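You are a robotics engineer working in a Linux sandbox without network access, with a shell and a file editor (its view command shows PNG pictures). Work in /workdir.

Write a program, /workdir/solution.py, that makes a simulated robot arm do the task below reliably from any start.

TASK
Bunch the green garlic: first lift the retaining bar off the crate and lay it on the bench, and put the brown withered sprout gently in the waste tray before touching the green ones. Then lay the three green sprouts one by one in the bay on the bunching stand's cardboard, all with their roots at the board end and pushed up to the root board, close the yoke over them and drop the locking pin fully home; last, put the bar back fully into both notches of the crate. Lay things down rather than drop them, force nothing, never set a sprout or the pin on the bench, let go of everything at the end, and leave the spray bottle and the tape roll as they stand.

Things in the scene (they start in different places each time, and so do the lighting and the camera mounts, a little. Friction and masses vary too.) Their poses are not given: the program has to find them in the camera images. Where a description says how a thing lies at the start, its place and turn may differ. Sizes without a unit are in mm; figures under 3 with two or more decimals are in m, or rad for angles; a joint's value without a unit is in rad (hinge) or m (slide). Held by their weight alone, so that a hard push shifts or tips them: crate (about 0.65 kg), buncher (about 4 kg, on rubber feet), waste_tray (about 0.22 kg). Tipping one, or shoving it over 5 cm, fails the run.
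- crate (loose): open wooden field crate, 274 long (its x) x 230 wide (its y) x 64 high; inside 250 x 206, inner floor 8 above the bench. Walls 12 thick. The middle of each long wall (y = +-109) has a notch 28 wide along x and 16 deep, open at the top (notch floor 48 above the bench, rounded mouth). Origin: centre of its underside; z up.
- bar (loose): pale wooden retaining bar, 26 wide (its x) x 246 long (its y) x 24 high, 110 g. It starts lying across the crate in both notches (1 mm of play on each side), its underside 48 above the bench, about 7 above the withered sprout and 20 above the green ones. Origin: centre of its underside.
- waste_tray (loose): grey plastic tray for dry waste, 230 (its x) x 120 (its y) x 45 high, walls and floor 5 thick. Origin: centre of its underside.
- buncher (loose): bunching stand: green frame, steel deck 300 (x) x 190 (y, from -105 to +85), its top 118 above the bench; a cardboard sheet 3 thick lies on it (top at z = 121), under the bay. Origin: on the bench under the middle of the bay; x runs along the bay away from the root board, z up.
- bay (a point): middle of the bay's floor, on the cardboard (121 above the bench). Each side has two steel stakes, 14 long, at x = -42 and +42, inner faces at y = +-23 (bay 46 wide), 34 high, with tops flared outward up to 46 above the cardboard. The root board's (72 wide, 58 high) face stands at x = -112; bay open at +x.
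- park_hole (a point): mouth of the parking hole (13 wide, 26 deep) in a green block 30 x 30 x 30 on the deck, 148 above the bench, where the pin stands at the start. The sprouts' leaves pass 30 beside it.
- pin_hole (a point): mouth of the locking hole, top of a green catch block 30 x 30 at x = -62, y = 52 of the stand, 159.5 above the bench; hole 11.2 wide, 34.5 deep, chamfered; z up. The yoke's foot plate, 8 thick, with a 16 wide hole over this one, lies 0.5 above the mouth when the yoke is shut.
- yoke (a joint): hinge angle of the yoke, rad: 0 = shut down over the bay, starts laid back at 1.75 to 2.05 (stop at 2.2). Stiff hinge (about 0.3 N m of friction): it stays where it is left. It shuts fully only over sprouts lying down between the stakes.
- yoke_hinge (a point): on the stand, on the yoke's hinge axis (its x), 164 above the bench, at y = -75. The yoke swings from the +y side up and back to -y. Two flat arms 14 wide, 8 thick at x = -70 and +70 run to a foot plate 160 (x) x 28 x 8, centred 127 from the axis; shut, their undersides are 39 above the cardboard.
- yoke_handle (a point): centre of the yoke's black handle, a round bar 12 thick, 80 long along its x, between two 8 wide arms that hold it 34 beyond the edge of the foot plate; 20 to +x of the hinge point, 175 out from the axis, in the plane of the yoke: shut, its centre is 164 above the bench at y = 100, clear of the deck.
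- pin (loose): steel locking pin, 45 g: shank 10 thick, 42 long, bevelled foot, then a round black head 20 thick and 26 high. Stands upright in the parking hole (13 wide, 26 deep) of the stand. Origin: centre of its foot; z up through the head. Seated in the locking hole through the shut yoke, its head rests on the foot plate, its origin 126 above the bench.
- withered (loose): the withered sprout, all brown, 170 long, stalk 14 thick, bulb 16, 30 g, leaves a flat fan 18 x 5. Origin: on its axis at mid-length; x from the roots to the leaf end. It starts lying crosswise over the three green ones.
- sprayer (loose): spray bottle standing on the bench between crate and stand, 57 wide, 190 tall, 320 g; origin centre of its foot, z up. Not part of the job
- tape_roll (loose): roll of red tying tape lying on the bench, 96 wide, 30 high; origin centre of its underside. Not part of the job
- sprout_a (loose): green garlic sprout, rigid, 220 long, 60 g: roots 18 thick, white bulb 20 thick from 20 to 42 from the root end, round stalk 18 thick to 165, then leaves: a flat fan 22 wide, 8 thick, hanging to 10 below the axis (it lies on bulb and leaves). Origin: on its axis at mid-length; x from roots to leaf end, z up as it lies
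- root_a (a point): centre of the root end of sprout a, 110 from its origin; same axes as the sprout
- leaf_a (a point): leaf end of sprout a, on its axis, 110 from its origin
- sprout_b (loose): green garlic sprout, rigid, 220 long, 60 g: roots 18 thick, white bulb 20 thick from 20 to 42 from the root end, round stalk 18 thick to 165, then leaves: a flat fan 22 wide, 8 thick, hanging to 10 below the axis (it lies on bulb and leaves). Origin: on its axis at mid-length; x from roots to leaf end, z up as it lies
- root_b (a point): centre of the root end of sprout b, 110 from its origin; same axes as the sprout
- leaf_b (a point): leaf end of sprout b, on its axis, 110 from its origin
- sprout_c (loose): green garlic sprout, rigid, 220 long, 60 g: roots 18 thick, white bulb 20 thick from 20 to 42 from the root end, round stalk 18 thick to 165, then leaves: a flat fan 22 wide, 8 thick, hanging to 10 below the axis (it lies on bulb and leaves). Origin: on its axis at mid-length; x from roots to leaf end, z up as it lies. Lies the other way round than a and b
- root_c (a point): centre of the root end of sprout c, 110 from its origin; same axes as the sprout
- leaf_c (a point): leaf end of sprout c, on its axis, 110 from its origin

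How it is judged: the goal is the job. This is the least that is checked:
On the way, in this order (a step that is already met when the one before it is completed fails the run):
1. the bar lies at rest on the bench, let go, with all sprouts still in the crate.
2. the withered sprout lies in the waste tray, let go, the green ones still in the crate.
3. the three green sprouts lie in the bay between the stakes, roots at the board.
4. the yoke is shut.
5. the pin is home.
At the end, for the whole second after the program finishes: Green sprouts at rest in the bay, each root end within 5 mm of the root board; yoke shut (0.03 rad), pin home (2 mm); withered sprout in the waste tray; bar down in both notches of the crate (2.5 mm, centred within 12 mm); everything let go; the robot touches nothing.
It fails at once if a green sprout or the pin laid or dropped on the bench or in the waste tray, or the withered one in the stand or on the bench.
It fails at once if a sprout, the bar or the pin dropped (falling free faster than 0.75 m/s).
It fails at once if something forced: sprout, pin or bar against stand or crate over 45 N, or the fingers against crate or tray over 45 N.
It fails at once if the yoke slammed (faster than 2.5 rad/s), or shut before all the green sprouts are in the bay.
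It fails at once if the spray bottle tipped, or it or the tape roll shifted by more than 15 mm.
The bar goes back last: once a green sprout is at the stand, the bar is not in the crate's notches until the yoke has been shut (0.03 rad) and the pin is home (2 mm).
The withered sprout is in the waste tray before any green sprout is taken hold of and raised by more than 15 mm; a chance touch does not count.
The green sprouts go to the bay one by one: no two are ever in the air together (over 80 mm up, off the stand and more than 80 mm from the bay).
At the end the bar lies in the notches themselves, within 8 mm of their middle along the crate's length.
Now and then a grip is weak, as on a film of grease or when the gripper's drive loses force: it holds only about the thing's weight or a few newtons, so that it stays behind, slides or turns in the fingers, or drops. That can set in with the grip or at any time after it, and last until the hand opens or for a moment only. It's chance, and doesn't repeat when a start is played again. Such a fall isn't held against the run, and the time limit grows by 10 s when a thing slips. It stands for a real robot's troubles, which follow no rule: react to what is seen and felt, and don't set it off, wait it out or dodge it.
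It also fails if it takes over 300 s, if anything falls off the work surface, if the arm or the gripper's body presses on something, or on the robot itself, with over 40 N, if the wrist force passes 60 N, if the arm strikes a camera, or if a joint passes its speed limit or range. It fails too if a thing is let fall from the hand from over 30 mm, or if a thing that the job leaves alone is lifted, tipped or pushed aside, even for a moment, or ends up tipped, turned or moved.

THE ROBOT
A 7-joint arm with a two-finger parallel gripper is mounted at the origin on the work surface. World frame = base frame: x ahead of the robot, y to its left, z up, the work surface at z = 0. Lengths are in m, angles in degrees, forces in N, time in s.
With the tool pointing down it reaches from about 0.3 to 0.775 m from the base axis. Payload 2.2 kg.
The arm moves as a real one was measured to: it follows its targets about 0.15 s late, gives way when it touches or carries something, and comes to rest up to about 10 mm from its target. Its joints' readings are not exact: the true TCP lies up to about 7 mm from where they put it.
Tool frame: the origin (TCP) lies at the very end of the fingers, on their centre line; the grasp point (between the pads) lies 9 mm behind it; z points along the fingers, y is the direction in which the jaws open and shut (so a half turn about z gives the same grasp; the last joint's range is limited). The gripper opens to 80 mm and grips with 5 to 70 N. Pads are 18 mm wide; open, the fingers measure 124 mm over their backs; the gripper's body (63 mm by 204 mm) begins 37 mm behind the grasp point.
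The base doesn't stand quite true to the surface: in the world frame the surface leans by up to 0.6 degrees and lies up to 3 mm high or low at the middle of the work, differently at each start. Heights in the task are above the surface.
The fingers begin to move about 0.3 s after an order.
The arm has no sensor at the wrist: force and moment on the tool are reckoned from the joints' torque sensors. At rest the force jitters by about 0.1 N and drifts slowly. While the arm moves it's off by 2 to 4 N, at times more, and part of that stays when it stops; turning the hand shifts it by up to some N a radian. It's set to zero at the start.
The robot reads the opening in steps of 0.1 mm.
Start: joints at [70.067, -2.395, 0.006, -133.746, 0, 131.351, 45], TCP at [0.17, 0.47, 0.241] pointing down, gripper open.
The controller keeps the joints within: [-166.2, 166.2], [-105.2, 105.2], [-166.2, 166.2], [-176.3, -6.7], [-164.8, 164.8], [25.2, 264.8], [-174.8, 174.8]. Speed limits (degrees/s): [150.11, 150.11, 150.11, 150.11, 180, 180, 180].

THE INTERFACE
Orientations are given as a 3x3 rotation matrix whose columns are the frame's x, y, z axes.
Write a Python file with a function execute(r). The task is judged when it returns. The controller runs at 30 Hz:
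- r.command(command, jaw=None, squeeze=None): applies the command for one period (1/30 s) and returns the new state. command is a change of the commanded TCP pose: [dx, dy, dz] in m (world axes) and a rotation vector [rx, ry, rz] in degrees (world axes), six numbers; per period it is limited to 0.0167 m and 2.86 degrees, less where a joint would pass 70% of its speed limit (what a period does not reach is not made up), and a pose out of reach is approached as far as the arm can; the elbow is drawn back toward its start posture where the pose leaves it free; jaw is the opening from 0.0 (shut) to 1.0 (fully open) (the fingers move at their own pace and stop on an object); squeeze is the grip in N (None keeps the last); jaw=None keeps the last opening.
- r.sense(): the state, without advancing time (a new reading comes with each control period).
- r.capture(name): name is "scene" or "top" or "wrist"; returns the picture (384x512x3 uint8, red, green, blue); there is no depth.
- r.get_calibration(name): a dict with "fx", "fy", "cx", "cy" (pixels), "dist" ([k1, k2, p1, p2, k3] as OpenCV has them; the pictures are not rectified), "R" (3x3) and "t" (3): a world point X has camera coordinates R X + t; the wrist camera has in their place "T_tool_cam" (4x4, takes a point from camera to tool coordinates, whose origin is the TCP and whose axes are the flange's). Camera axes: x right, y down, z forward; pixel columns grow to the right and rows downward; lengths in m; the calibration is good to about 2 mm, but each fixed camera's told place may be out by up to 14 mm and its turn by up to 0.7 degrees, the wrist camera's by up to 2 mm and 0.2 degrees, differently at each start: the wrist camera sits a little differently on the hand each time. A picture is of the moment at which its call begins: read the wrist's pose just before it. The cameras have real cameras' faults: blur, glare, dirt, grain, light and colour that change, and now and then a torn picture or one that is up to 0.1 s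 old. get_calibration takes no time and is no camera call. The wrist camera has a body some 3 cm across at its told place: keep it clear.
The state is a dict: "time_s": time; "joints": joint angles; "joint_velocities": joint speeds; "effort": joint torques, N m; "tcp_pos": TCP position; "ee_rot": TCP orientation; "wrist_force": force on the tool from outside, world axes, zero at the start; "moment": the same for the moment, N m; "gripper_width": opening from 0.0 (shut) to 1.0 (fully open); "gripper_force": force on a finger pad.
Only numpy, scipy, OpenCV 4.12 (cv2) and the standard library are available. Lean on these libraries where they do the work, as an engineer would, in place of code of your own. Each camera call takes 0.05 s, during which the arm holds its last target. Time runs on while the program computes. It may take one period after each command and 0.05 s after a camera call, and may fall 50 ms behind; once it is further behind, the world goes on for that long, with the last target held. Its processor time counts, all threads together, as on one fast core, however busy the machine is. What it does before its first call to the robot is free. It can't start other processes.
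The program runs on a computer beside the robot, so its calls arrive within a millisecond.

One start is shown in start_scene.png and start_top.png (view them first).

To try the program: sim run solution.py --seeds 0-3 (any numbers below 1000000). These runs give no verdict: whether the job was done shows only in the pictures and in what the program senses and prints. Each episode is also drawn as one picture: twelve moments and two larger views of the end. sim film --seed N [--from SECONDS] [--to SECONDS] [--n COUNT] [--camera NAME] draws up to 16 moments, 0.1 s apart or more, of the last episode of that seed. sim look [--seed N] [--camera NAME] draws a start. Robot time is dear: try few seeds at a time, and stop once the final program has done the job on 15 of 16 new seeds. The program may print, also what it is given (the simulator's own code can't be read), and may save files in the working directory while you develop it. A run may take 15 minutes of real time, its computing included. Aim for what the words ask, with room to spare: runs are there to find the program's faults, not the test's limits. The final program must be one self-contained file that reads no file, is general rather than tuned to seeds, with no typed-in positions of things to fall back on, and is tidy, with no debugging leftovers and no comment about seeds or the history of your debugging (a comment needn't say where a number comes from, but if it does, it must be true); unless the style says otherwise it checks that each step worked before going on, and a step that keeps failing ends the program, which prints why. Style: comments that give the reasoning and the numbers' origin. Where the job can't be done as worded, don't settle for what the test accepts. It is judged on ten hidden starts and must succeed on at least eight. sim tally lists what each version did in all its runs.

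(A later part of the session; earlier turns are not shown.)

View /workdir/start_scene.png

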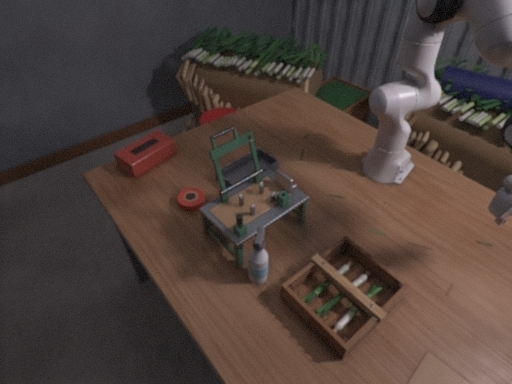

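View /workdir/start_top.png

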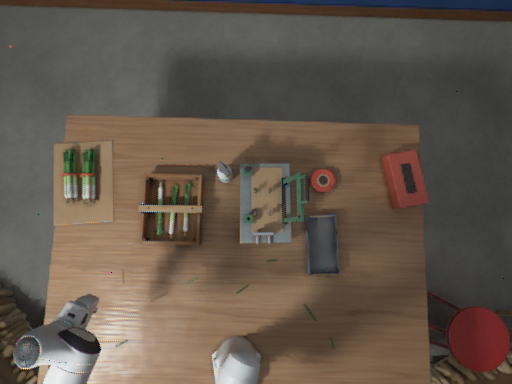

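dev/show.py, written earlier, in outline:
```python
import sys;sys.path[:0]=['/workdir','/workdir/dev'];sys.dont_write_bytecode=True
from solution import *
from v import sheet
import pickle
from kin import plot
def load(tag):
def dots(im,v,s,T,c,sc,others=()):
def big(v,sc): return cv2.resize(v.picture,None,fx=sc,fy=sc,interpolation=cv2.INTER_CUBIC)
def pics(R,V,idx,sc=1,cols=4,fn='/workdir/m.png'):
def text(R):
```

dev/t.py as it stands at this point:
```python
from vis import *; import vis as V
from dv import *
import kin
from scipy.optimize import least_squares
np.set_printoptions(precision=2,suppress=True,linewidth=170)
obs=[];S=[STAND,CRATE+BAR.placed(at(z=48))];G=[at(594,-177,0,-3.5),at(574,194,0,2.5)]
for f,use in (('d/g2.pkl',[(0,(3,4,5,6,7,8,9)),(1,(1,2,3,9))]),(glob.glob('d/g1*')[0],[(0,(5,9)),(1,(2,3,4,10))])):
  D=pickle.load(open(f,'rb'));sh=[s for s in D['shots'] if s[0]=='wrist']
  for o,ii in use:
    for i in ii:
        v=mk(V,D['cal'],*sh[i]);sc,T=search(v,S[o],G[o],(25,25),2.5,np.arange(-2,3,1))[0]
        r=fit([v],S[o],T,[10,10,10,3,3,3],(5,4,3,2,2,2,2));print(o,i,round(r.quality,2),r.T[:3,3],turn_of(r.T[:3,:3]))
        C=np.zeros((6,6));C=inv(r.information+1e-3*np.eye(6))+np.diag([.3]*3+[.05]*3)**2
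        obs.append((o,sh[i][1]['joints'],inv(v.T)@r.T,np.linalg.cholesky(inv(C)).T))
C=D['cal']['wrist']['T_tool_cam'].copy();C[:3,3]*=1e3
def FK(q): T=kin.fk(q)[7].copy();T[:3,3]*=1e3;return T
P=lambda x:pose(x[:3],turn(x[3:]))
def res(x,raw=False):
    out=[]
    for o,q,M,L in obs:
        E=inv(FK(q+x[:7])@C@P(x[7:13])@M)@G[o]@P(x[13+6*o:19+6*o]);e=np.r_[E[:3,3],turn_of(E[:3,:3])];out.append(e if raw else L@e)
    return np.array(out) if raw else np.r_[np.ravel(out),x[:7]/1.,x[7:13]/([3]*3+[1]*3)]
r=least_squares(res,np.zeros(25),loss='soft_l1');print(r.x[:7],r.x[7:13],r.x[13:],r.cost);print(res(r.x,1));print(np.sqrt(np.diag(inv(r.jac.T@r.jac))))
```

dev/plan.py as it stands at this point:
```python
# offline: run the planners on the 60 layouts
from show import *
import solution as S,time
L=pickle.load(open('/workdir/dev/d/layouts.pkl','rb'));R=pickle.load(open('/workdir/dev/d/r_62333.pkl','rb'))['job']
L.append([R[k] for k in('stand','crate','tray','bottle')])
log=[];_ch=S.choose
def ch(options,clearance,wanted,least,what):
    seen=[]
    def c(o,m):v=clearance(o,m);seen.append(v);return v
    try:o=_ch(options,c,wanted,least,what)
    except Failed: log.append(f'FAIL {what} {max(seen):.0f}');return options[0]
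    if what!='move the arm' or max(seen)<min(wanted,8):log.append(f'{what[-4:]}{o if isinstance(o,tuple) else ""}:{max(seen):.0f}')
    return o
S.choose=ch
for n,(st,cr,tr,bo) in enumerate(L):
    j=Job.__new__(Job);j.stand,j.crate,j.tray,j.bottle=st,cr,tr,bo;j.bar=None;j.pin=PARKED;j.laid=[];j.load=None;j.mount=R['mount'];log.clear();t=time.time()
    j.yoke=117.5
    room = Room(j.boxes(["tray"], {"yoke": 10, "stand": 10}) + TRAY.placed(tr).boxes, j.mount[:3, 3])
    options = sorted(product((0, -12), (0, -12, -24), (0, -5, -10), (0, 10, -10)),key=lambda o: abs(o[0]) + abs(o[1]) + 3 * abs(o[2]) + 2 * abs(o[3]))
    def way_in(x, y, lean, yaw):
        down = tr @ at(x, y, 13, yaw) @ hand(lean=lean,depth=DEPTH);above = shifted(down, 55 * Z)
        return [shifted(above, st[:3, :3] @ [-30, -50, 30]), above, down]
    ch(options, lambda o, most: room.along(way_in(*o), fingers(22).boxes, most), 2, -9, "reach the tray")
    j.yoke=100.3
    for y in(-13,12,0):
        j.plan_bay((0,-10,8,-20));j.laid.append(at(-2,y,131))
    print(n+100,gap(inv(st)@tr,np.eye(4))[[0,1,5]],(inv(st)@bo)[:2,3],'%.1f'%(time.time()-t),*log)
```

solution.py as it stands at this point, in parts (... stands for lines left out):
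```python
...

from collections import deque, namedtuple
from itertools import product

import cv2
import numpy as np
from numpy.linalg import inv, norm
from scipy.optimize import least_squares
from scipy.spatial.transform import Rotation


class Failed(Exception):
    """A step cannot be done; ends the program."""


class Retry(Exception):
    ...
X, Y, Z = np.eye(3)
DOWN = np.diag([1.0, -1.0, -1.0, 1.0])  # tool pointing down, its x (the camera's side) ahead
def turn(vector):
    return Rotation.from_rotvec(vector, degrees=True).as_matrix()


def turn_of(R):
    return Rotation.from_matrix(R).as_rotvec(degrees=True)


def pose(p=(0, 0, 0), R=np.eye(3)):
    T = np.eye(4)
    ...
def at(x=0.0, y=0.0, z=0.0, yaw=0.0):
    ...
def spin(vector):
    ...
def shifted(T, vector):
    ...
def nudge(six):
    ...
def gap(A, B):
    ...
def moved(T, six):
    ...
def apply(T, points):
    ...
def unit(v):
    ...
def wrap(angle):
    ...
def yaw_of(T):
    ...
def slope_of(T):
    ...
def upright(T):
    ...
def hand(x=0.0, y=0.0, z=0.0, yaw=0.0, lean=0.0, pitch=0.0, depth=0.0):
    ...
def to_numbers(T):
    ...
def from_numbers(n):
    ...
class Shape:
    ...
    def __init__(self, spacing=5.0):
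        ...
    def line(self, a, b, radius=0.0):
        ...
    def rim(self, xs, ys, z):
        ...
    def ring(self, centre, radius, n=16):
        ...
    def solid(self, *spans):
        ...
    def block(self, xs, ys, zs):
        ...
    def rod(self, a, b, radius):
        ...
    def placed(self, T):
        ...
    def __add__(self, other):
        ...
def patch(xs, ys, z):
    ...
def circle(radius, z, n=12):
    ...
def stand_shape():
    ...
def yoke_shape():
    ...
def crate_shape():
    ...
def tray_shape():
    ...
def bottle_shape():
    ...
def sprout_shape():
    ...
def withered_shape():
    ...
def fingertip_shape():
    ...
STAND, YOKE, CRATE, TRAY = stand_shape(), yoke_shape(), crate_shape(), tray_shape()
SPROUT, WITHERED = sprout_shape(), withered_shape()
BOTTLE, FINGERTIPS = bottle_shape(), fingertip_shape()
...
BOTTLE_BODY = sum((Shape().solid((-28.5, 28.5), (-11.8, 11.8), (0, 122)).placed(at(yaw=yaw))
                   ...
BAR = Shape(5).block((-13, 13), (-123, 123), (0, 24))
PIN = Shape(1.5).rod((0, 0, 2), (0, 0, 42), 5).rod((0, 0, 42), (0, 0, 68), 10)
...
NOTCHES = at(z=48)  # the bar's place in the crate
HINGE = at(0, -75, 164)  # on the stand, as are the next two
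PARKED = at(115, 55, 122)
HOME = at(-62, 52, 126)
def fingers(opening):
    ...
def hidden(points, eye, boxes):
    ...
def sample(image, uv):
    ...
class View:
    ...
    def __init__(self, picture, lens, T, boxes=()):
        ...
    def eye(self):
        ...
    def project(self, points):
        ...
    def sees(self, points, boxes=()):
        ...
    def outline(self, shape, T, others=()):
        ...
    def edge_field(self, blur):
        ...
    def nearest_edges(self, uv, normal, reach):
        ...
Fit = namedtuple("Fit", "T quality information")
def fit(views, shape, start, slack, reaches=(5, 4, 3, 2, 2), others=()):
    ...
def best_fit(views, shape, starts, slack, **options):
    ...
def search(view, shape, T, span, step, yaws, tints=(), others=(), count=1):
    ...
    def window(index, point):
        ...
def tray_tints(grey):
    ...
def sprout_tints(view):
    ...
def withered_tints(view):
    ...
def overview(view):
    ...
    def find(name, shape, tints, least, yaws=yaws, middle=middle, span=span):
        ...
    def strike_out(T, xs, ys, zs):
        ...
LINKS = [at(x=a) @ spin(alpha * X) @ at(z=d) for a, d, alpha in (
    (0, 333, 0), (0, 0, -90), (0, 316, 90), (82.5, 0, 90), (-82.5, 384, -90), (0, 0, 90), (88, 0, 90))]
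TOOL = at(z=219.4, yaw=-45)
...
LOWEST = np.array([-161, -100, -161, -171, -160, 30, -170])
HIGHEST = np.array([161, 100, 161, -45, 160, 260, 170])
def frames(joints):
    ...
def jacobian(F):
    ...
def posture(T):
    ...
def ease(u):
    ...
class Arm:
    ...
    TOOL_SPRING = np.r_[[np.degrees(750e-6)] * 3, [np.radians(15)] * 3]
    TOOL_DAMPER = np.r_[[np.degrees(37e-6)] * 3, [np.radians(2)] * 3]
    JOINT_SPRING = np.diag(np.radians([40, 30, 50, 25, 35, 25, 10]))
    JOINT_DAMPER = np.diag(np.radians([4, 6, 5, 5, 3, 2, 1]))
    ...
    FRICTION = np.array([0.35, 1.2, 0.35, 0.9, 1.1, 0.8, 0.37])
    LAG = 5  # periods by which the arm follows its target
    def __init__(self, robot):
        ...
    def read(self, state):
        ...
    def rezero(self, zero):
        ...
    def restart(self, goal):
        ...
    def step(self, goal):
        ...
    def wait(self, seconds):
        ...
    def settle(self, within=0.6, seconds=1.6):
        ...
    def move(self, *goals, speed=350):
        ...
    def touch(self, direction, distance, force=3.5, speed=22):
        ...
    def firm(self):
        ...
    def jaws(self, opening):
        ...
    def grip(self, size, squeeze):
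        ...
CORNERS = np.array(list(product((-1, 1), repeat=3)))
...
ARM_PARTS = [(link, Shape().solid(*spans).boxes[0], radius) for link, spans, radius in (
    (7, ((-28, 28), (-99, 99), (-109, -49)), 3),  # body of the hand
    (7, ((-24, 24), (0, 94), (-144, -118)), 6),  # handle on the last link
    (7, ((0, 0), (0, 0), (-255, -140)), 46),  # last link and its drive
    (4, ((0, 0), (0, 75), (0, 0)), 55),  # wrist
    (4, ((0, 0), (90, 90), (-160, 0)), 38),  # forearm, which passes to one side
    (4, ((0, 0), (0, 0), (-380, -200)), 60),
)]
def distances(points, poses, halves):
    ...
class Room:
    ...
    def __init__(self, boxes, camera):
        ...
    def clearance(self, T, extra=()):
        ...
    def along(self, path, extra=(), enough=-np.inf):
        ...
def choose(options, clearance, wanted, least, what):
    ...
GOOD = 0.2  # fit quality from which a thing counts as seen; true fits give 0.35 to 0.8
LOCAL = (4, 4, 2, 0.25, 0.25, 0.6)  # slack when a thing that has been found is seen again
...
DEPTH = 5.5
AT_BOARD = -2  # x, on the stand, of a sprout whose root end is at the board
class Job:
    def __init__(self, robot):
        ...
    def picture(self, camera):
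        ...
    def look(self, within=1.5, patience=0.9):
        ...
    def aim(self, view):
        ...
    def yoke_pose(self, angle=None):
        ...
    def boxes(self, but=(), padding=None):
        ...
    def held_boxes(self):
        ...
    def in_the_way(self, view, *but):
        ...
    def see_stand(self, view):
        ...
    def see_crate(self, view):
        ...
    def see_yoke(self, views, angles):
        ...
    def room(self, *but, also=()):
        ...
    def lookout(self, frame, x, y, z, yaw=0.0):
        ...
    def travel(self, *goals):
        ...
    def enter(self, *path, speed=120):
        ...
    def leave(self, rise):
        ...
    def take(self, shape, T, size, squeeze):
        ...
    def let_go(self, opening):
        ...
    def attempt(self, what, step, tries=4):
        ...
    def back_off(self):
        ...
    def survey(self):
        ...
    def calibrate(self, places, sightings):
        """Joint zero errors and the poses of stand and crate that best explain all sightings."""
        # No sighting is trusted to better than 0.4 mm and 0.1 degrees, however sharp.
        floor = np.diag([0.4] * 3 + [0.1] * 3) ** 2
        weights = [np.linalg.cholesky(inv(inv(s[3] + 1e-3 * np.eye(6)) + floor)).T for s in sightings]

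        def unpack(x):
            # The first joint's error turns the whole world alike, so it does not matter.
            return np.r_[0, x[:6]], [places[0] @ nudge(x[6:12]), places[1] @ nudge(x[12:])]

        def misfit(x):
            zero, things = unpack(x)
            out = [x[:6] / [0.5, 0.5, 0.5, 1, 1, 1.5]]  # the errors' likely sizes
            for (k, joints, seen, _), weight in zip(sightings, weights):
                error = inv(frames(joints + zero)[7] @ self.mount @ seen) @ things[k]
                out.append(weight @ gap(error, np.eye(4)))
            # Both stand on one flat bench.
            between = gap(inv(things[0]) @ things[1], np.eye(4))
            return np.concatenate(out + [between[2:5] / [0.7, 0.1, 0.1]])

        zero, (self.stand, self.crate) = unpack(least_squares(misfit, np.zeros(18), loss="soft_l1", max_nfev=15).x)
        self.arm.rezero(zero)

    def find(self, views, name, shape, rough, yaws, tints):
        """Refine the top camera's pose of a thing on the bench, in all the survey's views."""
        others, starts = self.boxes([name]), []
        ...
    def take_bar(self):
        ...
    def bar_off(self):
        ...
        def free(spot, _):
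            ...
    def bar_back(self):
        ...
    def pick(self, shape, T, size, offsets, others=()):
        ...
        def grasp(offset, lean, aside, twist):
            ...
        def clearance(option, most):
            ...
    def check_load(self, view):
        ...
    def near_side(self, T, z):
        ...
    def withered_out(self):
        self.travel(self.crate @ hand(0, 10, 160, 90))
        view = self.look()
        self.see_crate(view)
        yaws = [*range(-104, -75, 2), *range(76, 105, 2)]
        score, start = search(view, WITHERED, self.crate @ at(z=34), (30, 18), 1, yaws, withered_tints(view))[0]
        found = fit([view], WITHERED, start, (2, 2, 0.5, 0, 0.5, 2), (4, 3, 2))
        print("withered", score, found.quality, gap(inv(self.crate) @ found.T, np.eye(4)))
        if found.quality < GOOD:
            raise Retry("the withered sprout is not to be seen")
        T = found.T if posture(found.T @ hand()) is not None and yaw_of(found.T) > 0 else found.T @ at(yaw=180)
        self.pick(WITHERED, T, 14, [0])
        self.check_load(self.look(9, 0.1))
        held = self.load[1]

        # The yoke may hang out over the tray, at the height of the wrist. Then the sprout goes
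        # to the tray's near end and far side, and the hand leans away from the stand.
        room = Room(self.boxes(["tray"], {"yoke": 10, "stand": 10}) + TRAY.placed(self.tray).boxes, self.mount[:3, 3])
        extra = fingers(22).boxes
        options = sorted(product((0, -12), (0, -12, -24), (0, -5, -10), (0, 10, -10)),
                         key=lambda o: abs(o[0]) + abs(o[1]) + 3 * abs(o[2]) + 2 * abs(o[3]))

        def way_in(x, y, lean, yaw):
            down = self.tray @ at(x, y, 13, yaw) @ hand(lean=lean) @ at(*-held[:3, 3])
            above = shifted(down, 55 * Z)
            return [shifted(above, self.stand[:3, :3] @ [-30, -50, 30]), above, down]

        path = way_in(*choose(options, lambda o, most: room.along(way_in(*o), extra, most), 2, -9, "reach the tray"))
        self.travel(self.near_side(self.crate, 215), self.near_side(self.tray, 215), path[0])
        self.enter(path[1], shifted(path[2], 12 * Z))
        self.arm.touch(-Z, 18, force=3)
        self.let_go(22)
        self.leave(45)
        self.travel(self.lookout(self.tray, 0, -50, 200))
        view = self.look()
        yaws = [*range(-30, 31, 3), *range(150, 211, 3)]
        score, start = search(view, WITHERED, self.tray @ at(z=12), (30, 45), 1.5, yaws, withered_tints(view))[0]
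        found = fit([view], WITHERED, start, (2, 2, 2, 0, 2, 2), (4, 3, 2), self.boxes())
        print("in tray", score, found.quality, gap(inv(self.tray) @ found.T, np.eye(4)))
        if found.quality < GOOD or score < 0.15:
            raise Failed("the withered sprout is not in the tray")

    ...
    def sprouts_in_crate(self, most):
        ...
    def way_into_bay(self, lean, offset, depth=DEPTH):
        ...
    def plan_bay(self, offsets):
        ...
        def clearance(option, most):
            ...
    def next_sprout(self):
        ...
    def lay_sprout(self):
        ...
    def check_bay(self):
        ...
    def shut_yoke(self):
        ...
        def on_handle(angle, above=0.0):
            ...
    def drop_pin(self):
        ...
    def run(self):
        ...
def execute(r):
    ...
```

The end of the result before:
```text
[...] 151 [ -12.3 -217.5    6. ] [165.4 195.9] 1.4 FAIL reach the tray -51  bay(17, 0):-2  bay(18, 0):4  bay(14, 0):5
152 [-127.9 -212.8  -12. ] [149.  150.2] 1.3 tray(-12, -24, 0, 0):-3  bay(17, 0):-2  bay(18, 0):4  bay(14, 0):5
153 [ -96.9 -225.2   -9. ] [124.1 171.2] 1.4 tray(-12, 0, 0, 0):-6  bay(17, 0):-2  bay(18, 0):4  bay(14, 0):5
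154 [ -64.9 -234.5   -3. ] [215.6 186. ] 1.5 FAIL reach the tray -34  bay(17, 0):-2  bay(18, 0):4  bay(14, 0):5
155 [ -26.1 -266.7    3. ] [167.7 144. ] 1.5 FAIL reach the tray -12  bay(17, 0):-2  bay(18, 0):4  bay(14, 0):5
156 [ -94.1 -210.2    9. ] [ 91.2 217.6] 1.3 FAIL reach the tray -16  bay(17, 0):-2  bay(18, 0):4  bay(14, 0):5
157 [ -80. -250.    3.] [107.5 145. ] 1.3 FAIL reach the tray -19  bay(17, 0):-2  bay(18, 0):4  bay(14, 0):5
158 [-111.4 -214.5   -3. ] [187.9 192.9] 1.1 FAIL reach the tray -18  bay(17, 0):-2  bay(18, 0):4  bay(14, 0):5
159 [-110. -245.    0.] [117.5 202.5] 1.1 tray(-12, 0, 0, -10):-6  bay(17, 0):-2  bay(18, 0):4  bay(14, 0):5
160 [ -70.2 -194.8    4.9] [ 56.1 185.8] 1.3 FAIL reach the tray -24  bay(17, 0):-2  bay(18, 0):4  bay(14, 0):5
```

```bash
cd /workdir; python3 - <<'E'
s=open('solution.py').read()
def rep(a,b):
    global s
    assert s.count(a)==1,(s.count(a),a); s=s.replace(a,b)
rep("return Rotation.from_rotvec(vector, degrees=True).as_matrix()","return cv2.Rodrigues(np.radians(np.array(vector, float)))[0]")
rep("return Rotation.from_matrix(R).as_rotvec(degrees=True)","return np.degrees(cv2.Rodrigues(np.ascontiguousarray(R))[0].ravel())")
rep("from scipy.spatial.transform import Rotation\n","")
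rep("least_squares(misfit, np.zeros(18), loss=\"soft_l1\", max_nfev=15)","least_squares(misfit, np.zeros(18), lambda x: approx_fprime(x, misfit, 0.02), loss=\"soft_l1\", max_nfev=15)")
rep("import least_squares","import approx_fprime, least_squares")
open('solution.py','w').write(s)
E
cd dev; cat > t.py <<'E'
from show import *
R=pickle.load(open('/workdir/dev/d/r_62333.pkl','rb'))['job']
j=Job.__new__(Job);j.stand,j.crate,j.tray,j.bottle=[R[k] for k in('stand','crate','tray','bottle')];j.bar=None;j.pin=PARKED;j.laid=[];j.load=None;j.mount=R['mount']
for yoke in(100.3,108):
  j.yoke=yoke
  for k,y in enumerate((-13,12,0)):
    for lean in (5,11,17):
      for name,room in(('all',j.room('sprouts')),('noyoke',j.room('sprouts','yoke'))):
        print(yoke,k,lean,name,np.array([room.clearance(j.stand@T,fingers(24).placed(at(z=-8)).boxes) for T in j.way_into_bay(lean,0)]),end='  ')
      print()
    j.laid.append(at(-2,y,131))
  j.laid=[]
L=pickle.load(open('/workdir/dev/d/layouts.pkl','rb'));L.append([R[k] for k in('stand','crate','tray','bottle')])
import time
for n,(st,cr,tr,bo) in enumerate(L):
    j.stand,j.crate,j.tray,j.bottle=st,cr,tr,bo;j.yoke=117.5;t=time.time()
    room = Room(j.boxes(["tray"], {"yoke": 10, "stand": 8}) + TRAY.placed(tr).boxes, j.mount[:3, 3])
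    options = sorted(product(((0,0,0),(-13,0,0),(-13,-35,0),(-13,-35,-8),(-13,-45,-14)), (0, -12, -24), (0, -5, -9), (0, 10, -10)),key=lambda o: abs(sum(o[0]))*.4 + abs(o[1]) + 3 * abs(o[2]) + 2 * abs(o[3]))
    def way_in(a, y, lean, yaw):
        x,off,pitch=a
        down = tr @ at(x, y, 13, yaw) @ hand(off,lean=lean,pitch=pitch,depth=DEPTH);above = shifted(down, 55 * Z)
        return [shifted(above, st[:3, :3] @ [-30, -50, 30]), above, down]
    f=lambda o, most: room.along(way_in(*o), fingers(22).boxes, most)
    o=choose(options, f, 1.5, -99, "reach the tray");print(n+100,o,round(f(o,-99)),'%.1f'%(time.time()-t),end=' | ' if n%2 else '\n')
E
python3 t.py
```

```text
100.3 0 5 all [ 10.5  -3.5  -0.4 -14.6 -12. ]  100.3 0 5 noyoke [77.5 23.5 12.   8.8  0.9]  
100.3 0 11 all [17.7  4.8  9.3 -2.3 -2. ]  100.3 0 11 noyoke [73.4 22.3  9.3  4.6 -2. ]  
100.3 0 17 all [26.2 12.3  6.6  0.6 -2. ]  100.3 0 17 noyoke [63.2 21.1  6.6  0.6 -2. ]  
100.3 1 5 all [10.5  3.5  9.3  6.9]  100.3 1 5 noyoke [77.5 23.7 16.8  6.9]  
100.3 1 11 all [17.7 11.7 15.1  5.4]  100.3 1 11 noyoke [73.4 22.5 15.1  5.4]  
100.3 1 17 all [26.2 19.  13.4  3.8]  100.3 1 17 noyoke [63.2 21.4 13.4  3.8]  
100.3 2 5 all [10.5 -5.6 -3.4 -3.2]  100.3 2 5 noyoke [77.5 27.8 19.4 15.7]  
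100.3 2 11 all [17.7  2.   4.6  7.6]  100.3 2 11 noyoke [73.4 26.1 18.9 12.7]  
100.3 2 17 all [26.2  8.3 14.8  9.7]  100.3 2 17 noyoke [63.2 24.8 18.5  9.7]  
108 0 5 all [27.2 10.7 12.  -0.5  0.2]  108 0 5 noyoke [77.5 23.5 12.   8.8  0.9]  
108 0 11 all [35.5 18.5  9.3  4.6 -2. ]  108 0 11 noyoke [73.4 22.3  9.3  4.6 -2. ]  
108 0 17 all [45.  21.1  6.6  0.6 -2. ]  108 0 17 noyoke [63.2 21.1  6.6  0.6 -2. ]  
108 1 5 all [27.2 17.6 16.8  6.9]  108 1 5 noyoke [77.5 23.7 16.8  6.9]  
108 1 11 all [35.5 22.5 15.1  5.4]  108 1 11 noyoke [73.4 22.5 15.1  5.4]  
108 1 17 all [45.  21.4 13.4  3.8]  108 1 17 noyoke [63.2 21.4 13.4  3.8]  
108 2 5 all [27.2  8.6  8.4 11. ]  108 2 5 noyoke [77.5 27.8 19.4 15.7]  
108 2 11 all [35.5 15.7 18.3 12.7]  108 2 11 noyoke [73.4 26.1 18.9 12.7]  
108 2 17 all [45.  21.4 18.5  9.7]  108 2 17 noyoke [63.2 24.8 18.5  9.7]  
100 ((0, 0, 0), 0, 0, 0) 3 0.1
101 ((0, 0, 0), 0, -5, 0) 3 0.1 | 102 ((-13, -45, -14), -12, 0, 10) 0 1.1
103 ((-13, -35, 0), 0, 0, 0) 9 0.2 | 104 ((0, 0, 0), 0, 0, 0) 9 0.1
105 ((-13, -35, 0), 0, 0, 0) 9 0.1 | 106 ((0, 0, 0), 0, 0, 0) 9 0.1
107 ((0, 0, 0), 0, 0, 0) 3 0.1 | 108 ((-13, 0, 0), 0, 0, 0) 9 0.1
109 ((-13, -35, 0), 0, 0, -10) 0 0.6 | 110 ((0, 0, 0), 0, 0, 0) 9 0.1
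111 ((0, 0, 0), 0, 0, 0) 9 0.1 | 112 ((-13, -35, 0), 0, 0, 0) 9 0.1
113 ((0, 0, 0), 0, -5, 0) 3 0.1 | 114 ((-13, -45, -14), -12, -9, 10) -4 0.9
115 ((-13, 0, 0), 0, 0, 0) 9 0.1 | 116 ((-13, -35, 0), 0, 0, 0) 9 0.2
117 ((-13, -35, 0), 0, 0, 0) 9 0.1 | 118 ((-13, 0, 0), -12, 0, 0) 2 0.2
119 ((-13, -35, 0), 0, 0, 0) 9 0.1 | 120 ((-13, -45, -14), -12, -5, 10) -4 1.0
121 ((-13, -45, -14), -12, 0, 10) 0 1.1 | 122 ((-13, -35, -8), -12, -9, 10) -2 1.2
123 ((-13, -35, -8), -12, -9, 10) -2 1.3 | 124 ((-13, -45, -14), -24, -9, 10) -33 1.5
125 ((-13, -35, 0), -12, -9, 0) 1 1.4 | 126 ((-13, -35, -8), -12, -9, 10) -2 1.1
127 ((-13, -35, 0), 0, 0, 0) 5 0.1 | 128 ((-13, -45, -14), -12, -5, 10) -3 0.9
129 ((-13, -45, -14), -12, -5, 10) -3 1.0 | 130 ((-13, -35, 0), 0, 0, 0) 9 0.1
131 ((-13, -45, -14), -24, -9, 10) -8 1.1 | 132 ((-13, -35, 0), 0, 0, 0) 5 0.1
133 ((-13, -45, -14), -12, -9, 10) -6 1.0 | 134 ((-13, -35, -8), -12, 0, 10) 2 0.8
135 ((-13, -35, 0), 0, 0, 0) 9 0.1 | 136 ((-13, -35, 0), -12, 0, 0) 5 0.3
137 ((0, 0, 0), 0, 0, 0) 9 0.1 | 138 ((0, 0, 0), 0, 0, 0) 9 0.1
139 ((-13, -45, -14), -12, 0, 10) 0 1.1 | 140 ((-13, 0, 0), -12, 0, 0) 5 0.2
141 ((-13, -35, -8), -12, -9, 10) -2 1.6 | 142 ((-13, -35, 0), 0, 0, 0) 9 0.1
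143 ((-13, -45, -14), 0, 0, 10) 1 1.1 | 144 ((-13, -35, -8), 0, 0, 0) 5 0.2
145 ((-13, -45, -14), -24, -9, 10) -9 1.2 | 146 ((-13, -35, 0), 0, 0, 0) 4 0.1
147 ((-13, -35, -8), -12, 0, 0) 4 0.3 | 148 ((0, 0, 0), 0, 0, 0) 8 0.1
149 ((-13, 0, 0), 0, 0, 0) 7 0.1 | 150 ((-13, -45, -14), -24, -9, 0) -7 1.0
151 ((-13, -45, -14), -24, -9, 10) -17 1.4 | 152 ((-13, -35, 0), -12, -5, 0) 4 0.4
153 ((-13, -35, 0), -12, 0, 0) 9 0.2 | 154 ((-13, -45, -14), -24, -9, 10) -8 1.1
155 ((-13, -45, -14), -12, -5, 10) -3 1.2 | 156 ((-13, -35, 0), -12, 0, 0) 9 0.3
157 ((-13, -35, 0), 0, 0, 0) 7 0.2 | 158 ((-13, -35, 0), -12, 0, 0) 9 0.3
159 ((-13, -35, 0), 0, 0, 0) 9 0.1 | 160 ((-13, -35, 0), -24, 0, -10) -1 1.1
```

```bash
cd /workdir/dev; python3 - <<'E'
s=open('t.py').read()
i=s.index('for yoke in');j=s.index('L=pickle')
s=s[:i]+s[j:]
s=s.replace("""down = tr @ at(x, y, 13, yaw) @ hand(off,lean=lean,pitch=pitch,depth=DEPTH);above = shifted(down, 55 * Z)
        return [shifted(above, st[:3, :3] @ [-30, -50, 30]), above, down]""","""f=lambda dy,z,l: tr @ at(x, y+dy, z, yaw) @ hand(off,lean=l,pitch=pitch,depth=DEPTH)
        return [f(-40,85,lean*2.5),f(0,60,lean*2.5),f(0,13,lean)]""")
s=s.replace("round(f(o,-99)),","round(f(o,-99)),[round(j.room('tray').clearance(T)) for T in way_in(*o)],")
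s=s.replace("(0, -12, -24), (0, -5, -9), (0, 10, -10))","((0,0),(-12,0),(-12,-5),(-24,-5),(-24,-9),(-30,-10)), (0, 8, -8))").replace("abs(o[1]) + 3 * abs(o[2]) + 2 * abs(o[3])","abs(sum(o[1])) + 2 * abs(o[2])").replace("def way_in(a, y, lean, yaw):","def way_in(a, b, yaw):\n        y,lean=b")
open('t.py','w').write(s)
E
python3 t.py
```

```text
100 ((0, 0, 0), (0, 0), 0) 3 [30, 12, 13] 0.1
101 ((0, 0, 0), (-12, -5), 0) 4 [94, 62, 20] 0.2 | 102 ((-13, -45, -14), (-12, 0), 8) 0 [45, 10, 15] 1.2
103 ((-13, -35, 0), (0, 0), 0) 9 [44, 33, 33] 0.3 | 104 ((0, 0, 0), (0, 0), 0) 9 [69, 47, 54] 0.1
105 ((-13, -35, 0), (0, 0), 0) 9 [26, 24, 31] 0.2 | 106 ((0, 0, 0), (0, 0), 0) 9 [29, 24, 30] 0.1
107 ((0, 0, 0), (0, 0), 0) 5 [41, 14, 23] 0.1 | 108 ((-13, 0, 0), (0, 0), 0) 9 [18, 17, 20] 0.1
109 ((-13, -45, -14), (-12, -5), 8) -2 [60, 23, 8] 0.9 | 110 ((0, 0, 0), (0, 0), 0) 9 [58, 53, 53] 0.1
111 ((0, 0, 0), (0, 0), 0) 9 [58, 51, 51] 0.1 | 112 ((-13, -35, 0), (0, 0), 0) 9 [37, 32, 40] 0.2
113 ((0, 0, 0), (-12, -5), 0) 4 [79, 43, 22] 0.2 | 114 ((-13, -35, -8), (-30, -10), 8) -5 [76, 51, 9] 1.2
115 ((-13, 0, 0), (0, 0), 0) 9 [23, 16, 24] 0.1 | 116 ((-13, -35, 0), (0, 0), 0) 9 [34, 19, 19] 0.2
117 ((-13, -35, 0), (0, 0), 0) 9 [22, 24, 28] 0.2 | 118 ((-13, -35, 0), (-12, 0), 0) 4 [33, 12, 12] 0.3
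119 ((-13, -35, 0), (0, 0), 0) 7 [10, 22, 26] 0.2 | 120 ((-13, -35, -8), (-30, -10), 8) -5 [76, 51, 9] 1.0
121 ((-13, -45, -14), (-12, 0), 8) 1 [52, 16, 21] 1.0 | 122 ((-13, -45, -14), (-12, -5), 8) -2 [84, 42, 18] 1.1
123 ((-13, -45, -14), (-12, -5), 8) -2 [83, 41, 20] 1.1 | 124 ((-13, -45, -14), (-30, -10), 8) -27 [72, 45, -17] 1.1
125 ((-13, -35, -8), (-12, -5), 0) 1 [87, 52, 13] 1.0 | 126 ((-13, -45, -14), (-12, -5), 8) -2 [83, 41, 12] 1.0
127 ((-13, -35, 0), (0, 0), 0) 4 [11, 11, 14] 0.2 | 128 ((-13, -45, -14), (-12, -5), 8) -2 [71, 31, 12] 1.0
129 ((-13, -45, -14), (-12, -5), 8) -2 [67, 32, 13] 1.1 | 130 ((-13, -35, 0), (0, 0), 0) 9 [30, 29, 35] 0.2
131 ((-13, -45, -14), (-30, -10), 8) -5 [72, 47, 14] 1.1 | 132 ((-13, -35, 0), (0, 0), 0) 3 [15, 11, 18] 0.2
133 ((-13, -45, -14), (-30, -10), 8) -5 [72, 47, 20] 1.1 | 134 ((-13, -35, 0), (-12, -5), 8) 2 [85, 51, 12] 0.7
135 ((-13, -35, 0), (0, 0), 0) 9 [36, 32, 37] 0.2 | 136 ((-13, -35, 0), (0, 0), 0) 2 [31, 10, 21] 0.2
137 ((0, 0, 0), (0, 0), 0) 9 [75, 45, 43] 0.1 | 138 ((0, 0, 0), (0, 0), 0) 9 [56, 20, 21] 0.1
139 ((-13, -45, -14), (-12, -5), 8) -2 [86, 45, 24] 1.0 | 140 ((0, 0, 0), (-12, -5), 0) 4 [80, 50, 14] 0.1
141 ((-13, -45, -14), (-12, -5), 8) -2 [87, 53, 16] 1.0 | 142 ((-13, -35, 0), (0, 0), 0) 9 [30, 33, 39] 0.2
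143 ((-13, -45, -14), (0, 0), 8) 1 [46, 13, 15] 1.1 | 144 ((-13, -35, -8), (0, 0), 0) 5 [40, 15, 17] 0.3
145 ((-13, -45, -14), (-30, -10), 8) -5 [72, 47, 7] 1.1 | 146 ((-13, -35, 0), (0, 0), 0) 4 [22, 13, 13] 0.2
147 ((-13, -35, -8), (-12, 0), 0) 4 [31, 11, 15] 0.4 | 148 ((0, 0, 0), (0, 0), 0) 8 [54, 24, 24] 0.1
149 ((-13, 0, 0), (0, 0), 0) 7 [27, 14, 23] 0.2 | 150 ((-13, -45, -14), (-30, -10), 8) -5 [72, 47, 16] 1.1
151 ((-13, -45, -14), (-30, -10), 8) -9 [72, 46, 0] 1.0 | 152 ((-13, -35, 0), (-12, -5), 0) 4 [39, 17, 17] 0.3
153 ((-13, -35, 0), (-12, 0), 0) 9 [32, 20, 20] 0.3 | 154 ((-13, -45, -14), (-30, -10), 8) -5 [72, 47, 13] 1.1
155 ((-13, -45, -14), (-12, -5), 8) -2 [72, 33, 7] 1.0 | 156 ((-13, -35, 0), (-12, 0), 0) 2 [5, 15, 18] 0.3
157 ((-13, -35, 0), (0, 0), 0) 2 [12, 13, 18] 0.2 | 158 ((-13, -35, 0), (-12, 0), 0) 7 [13, 16, 17] 0.3
159 ((-13, -35, 0), (0, 0), 0) 9 [29, 31, 35] 0.2 | 160 ((-13, -35, -8), (-12, 0), 8) -2 [3, 7, 4] 0.9
```

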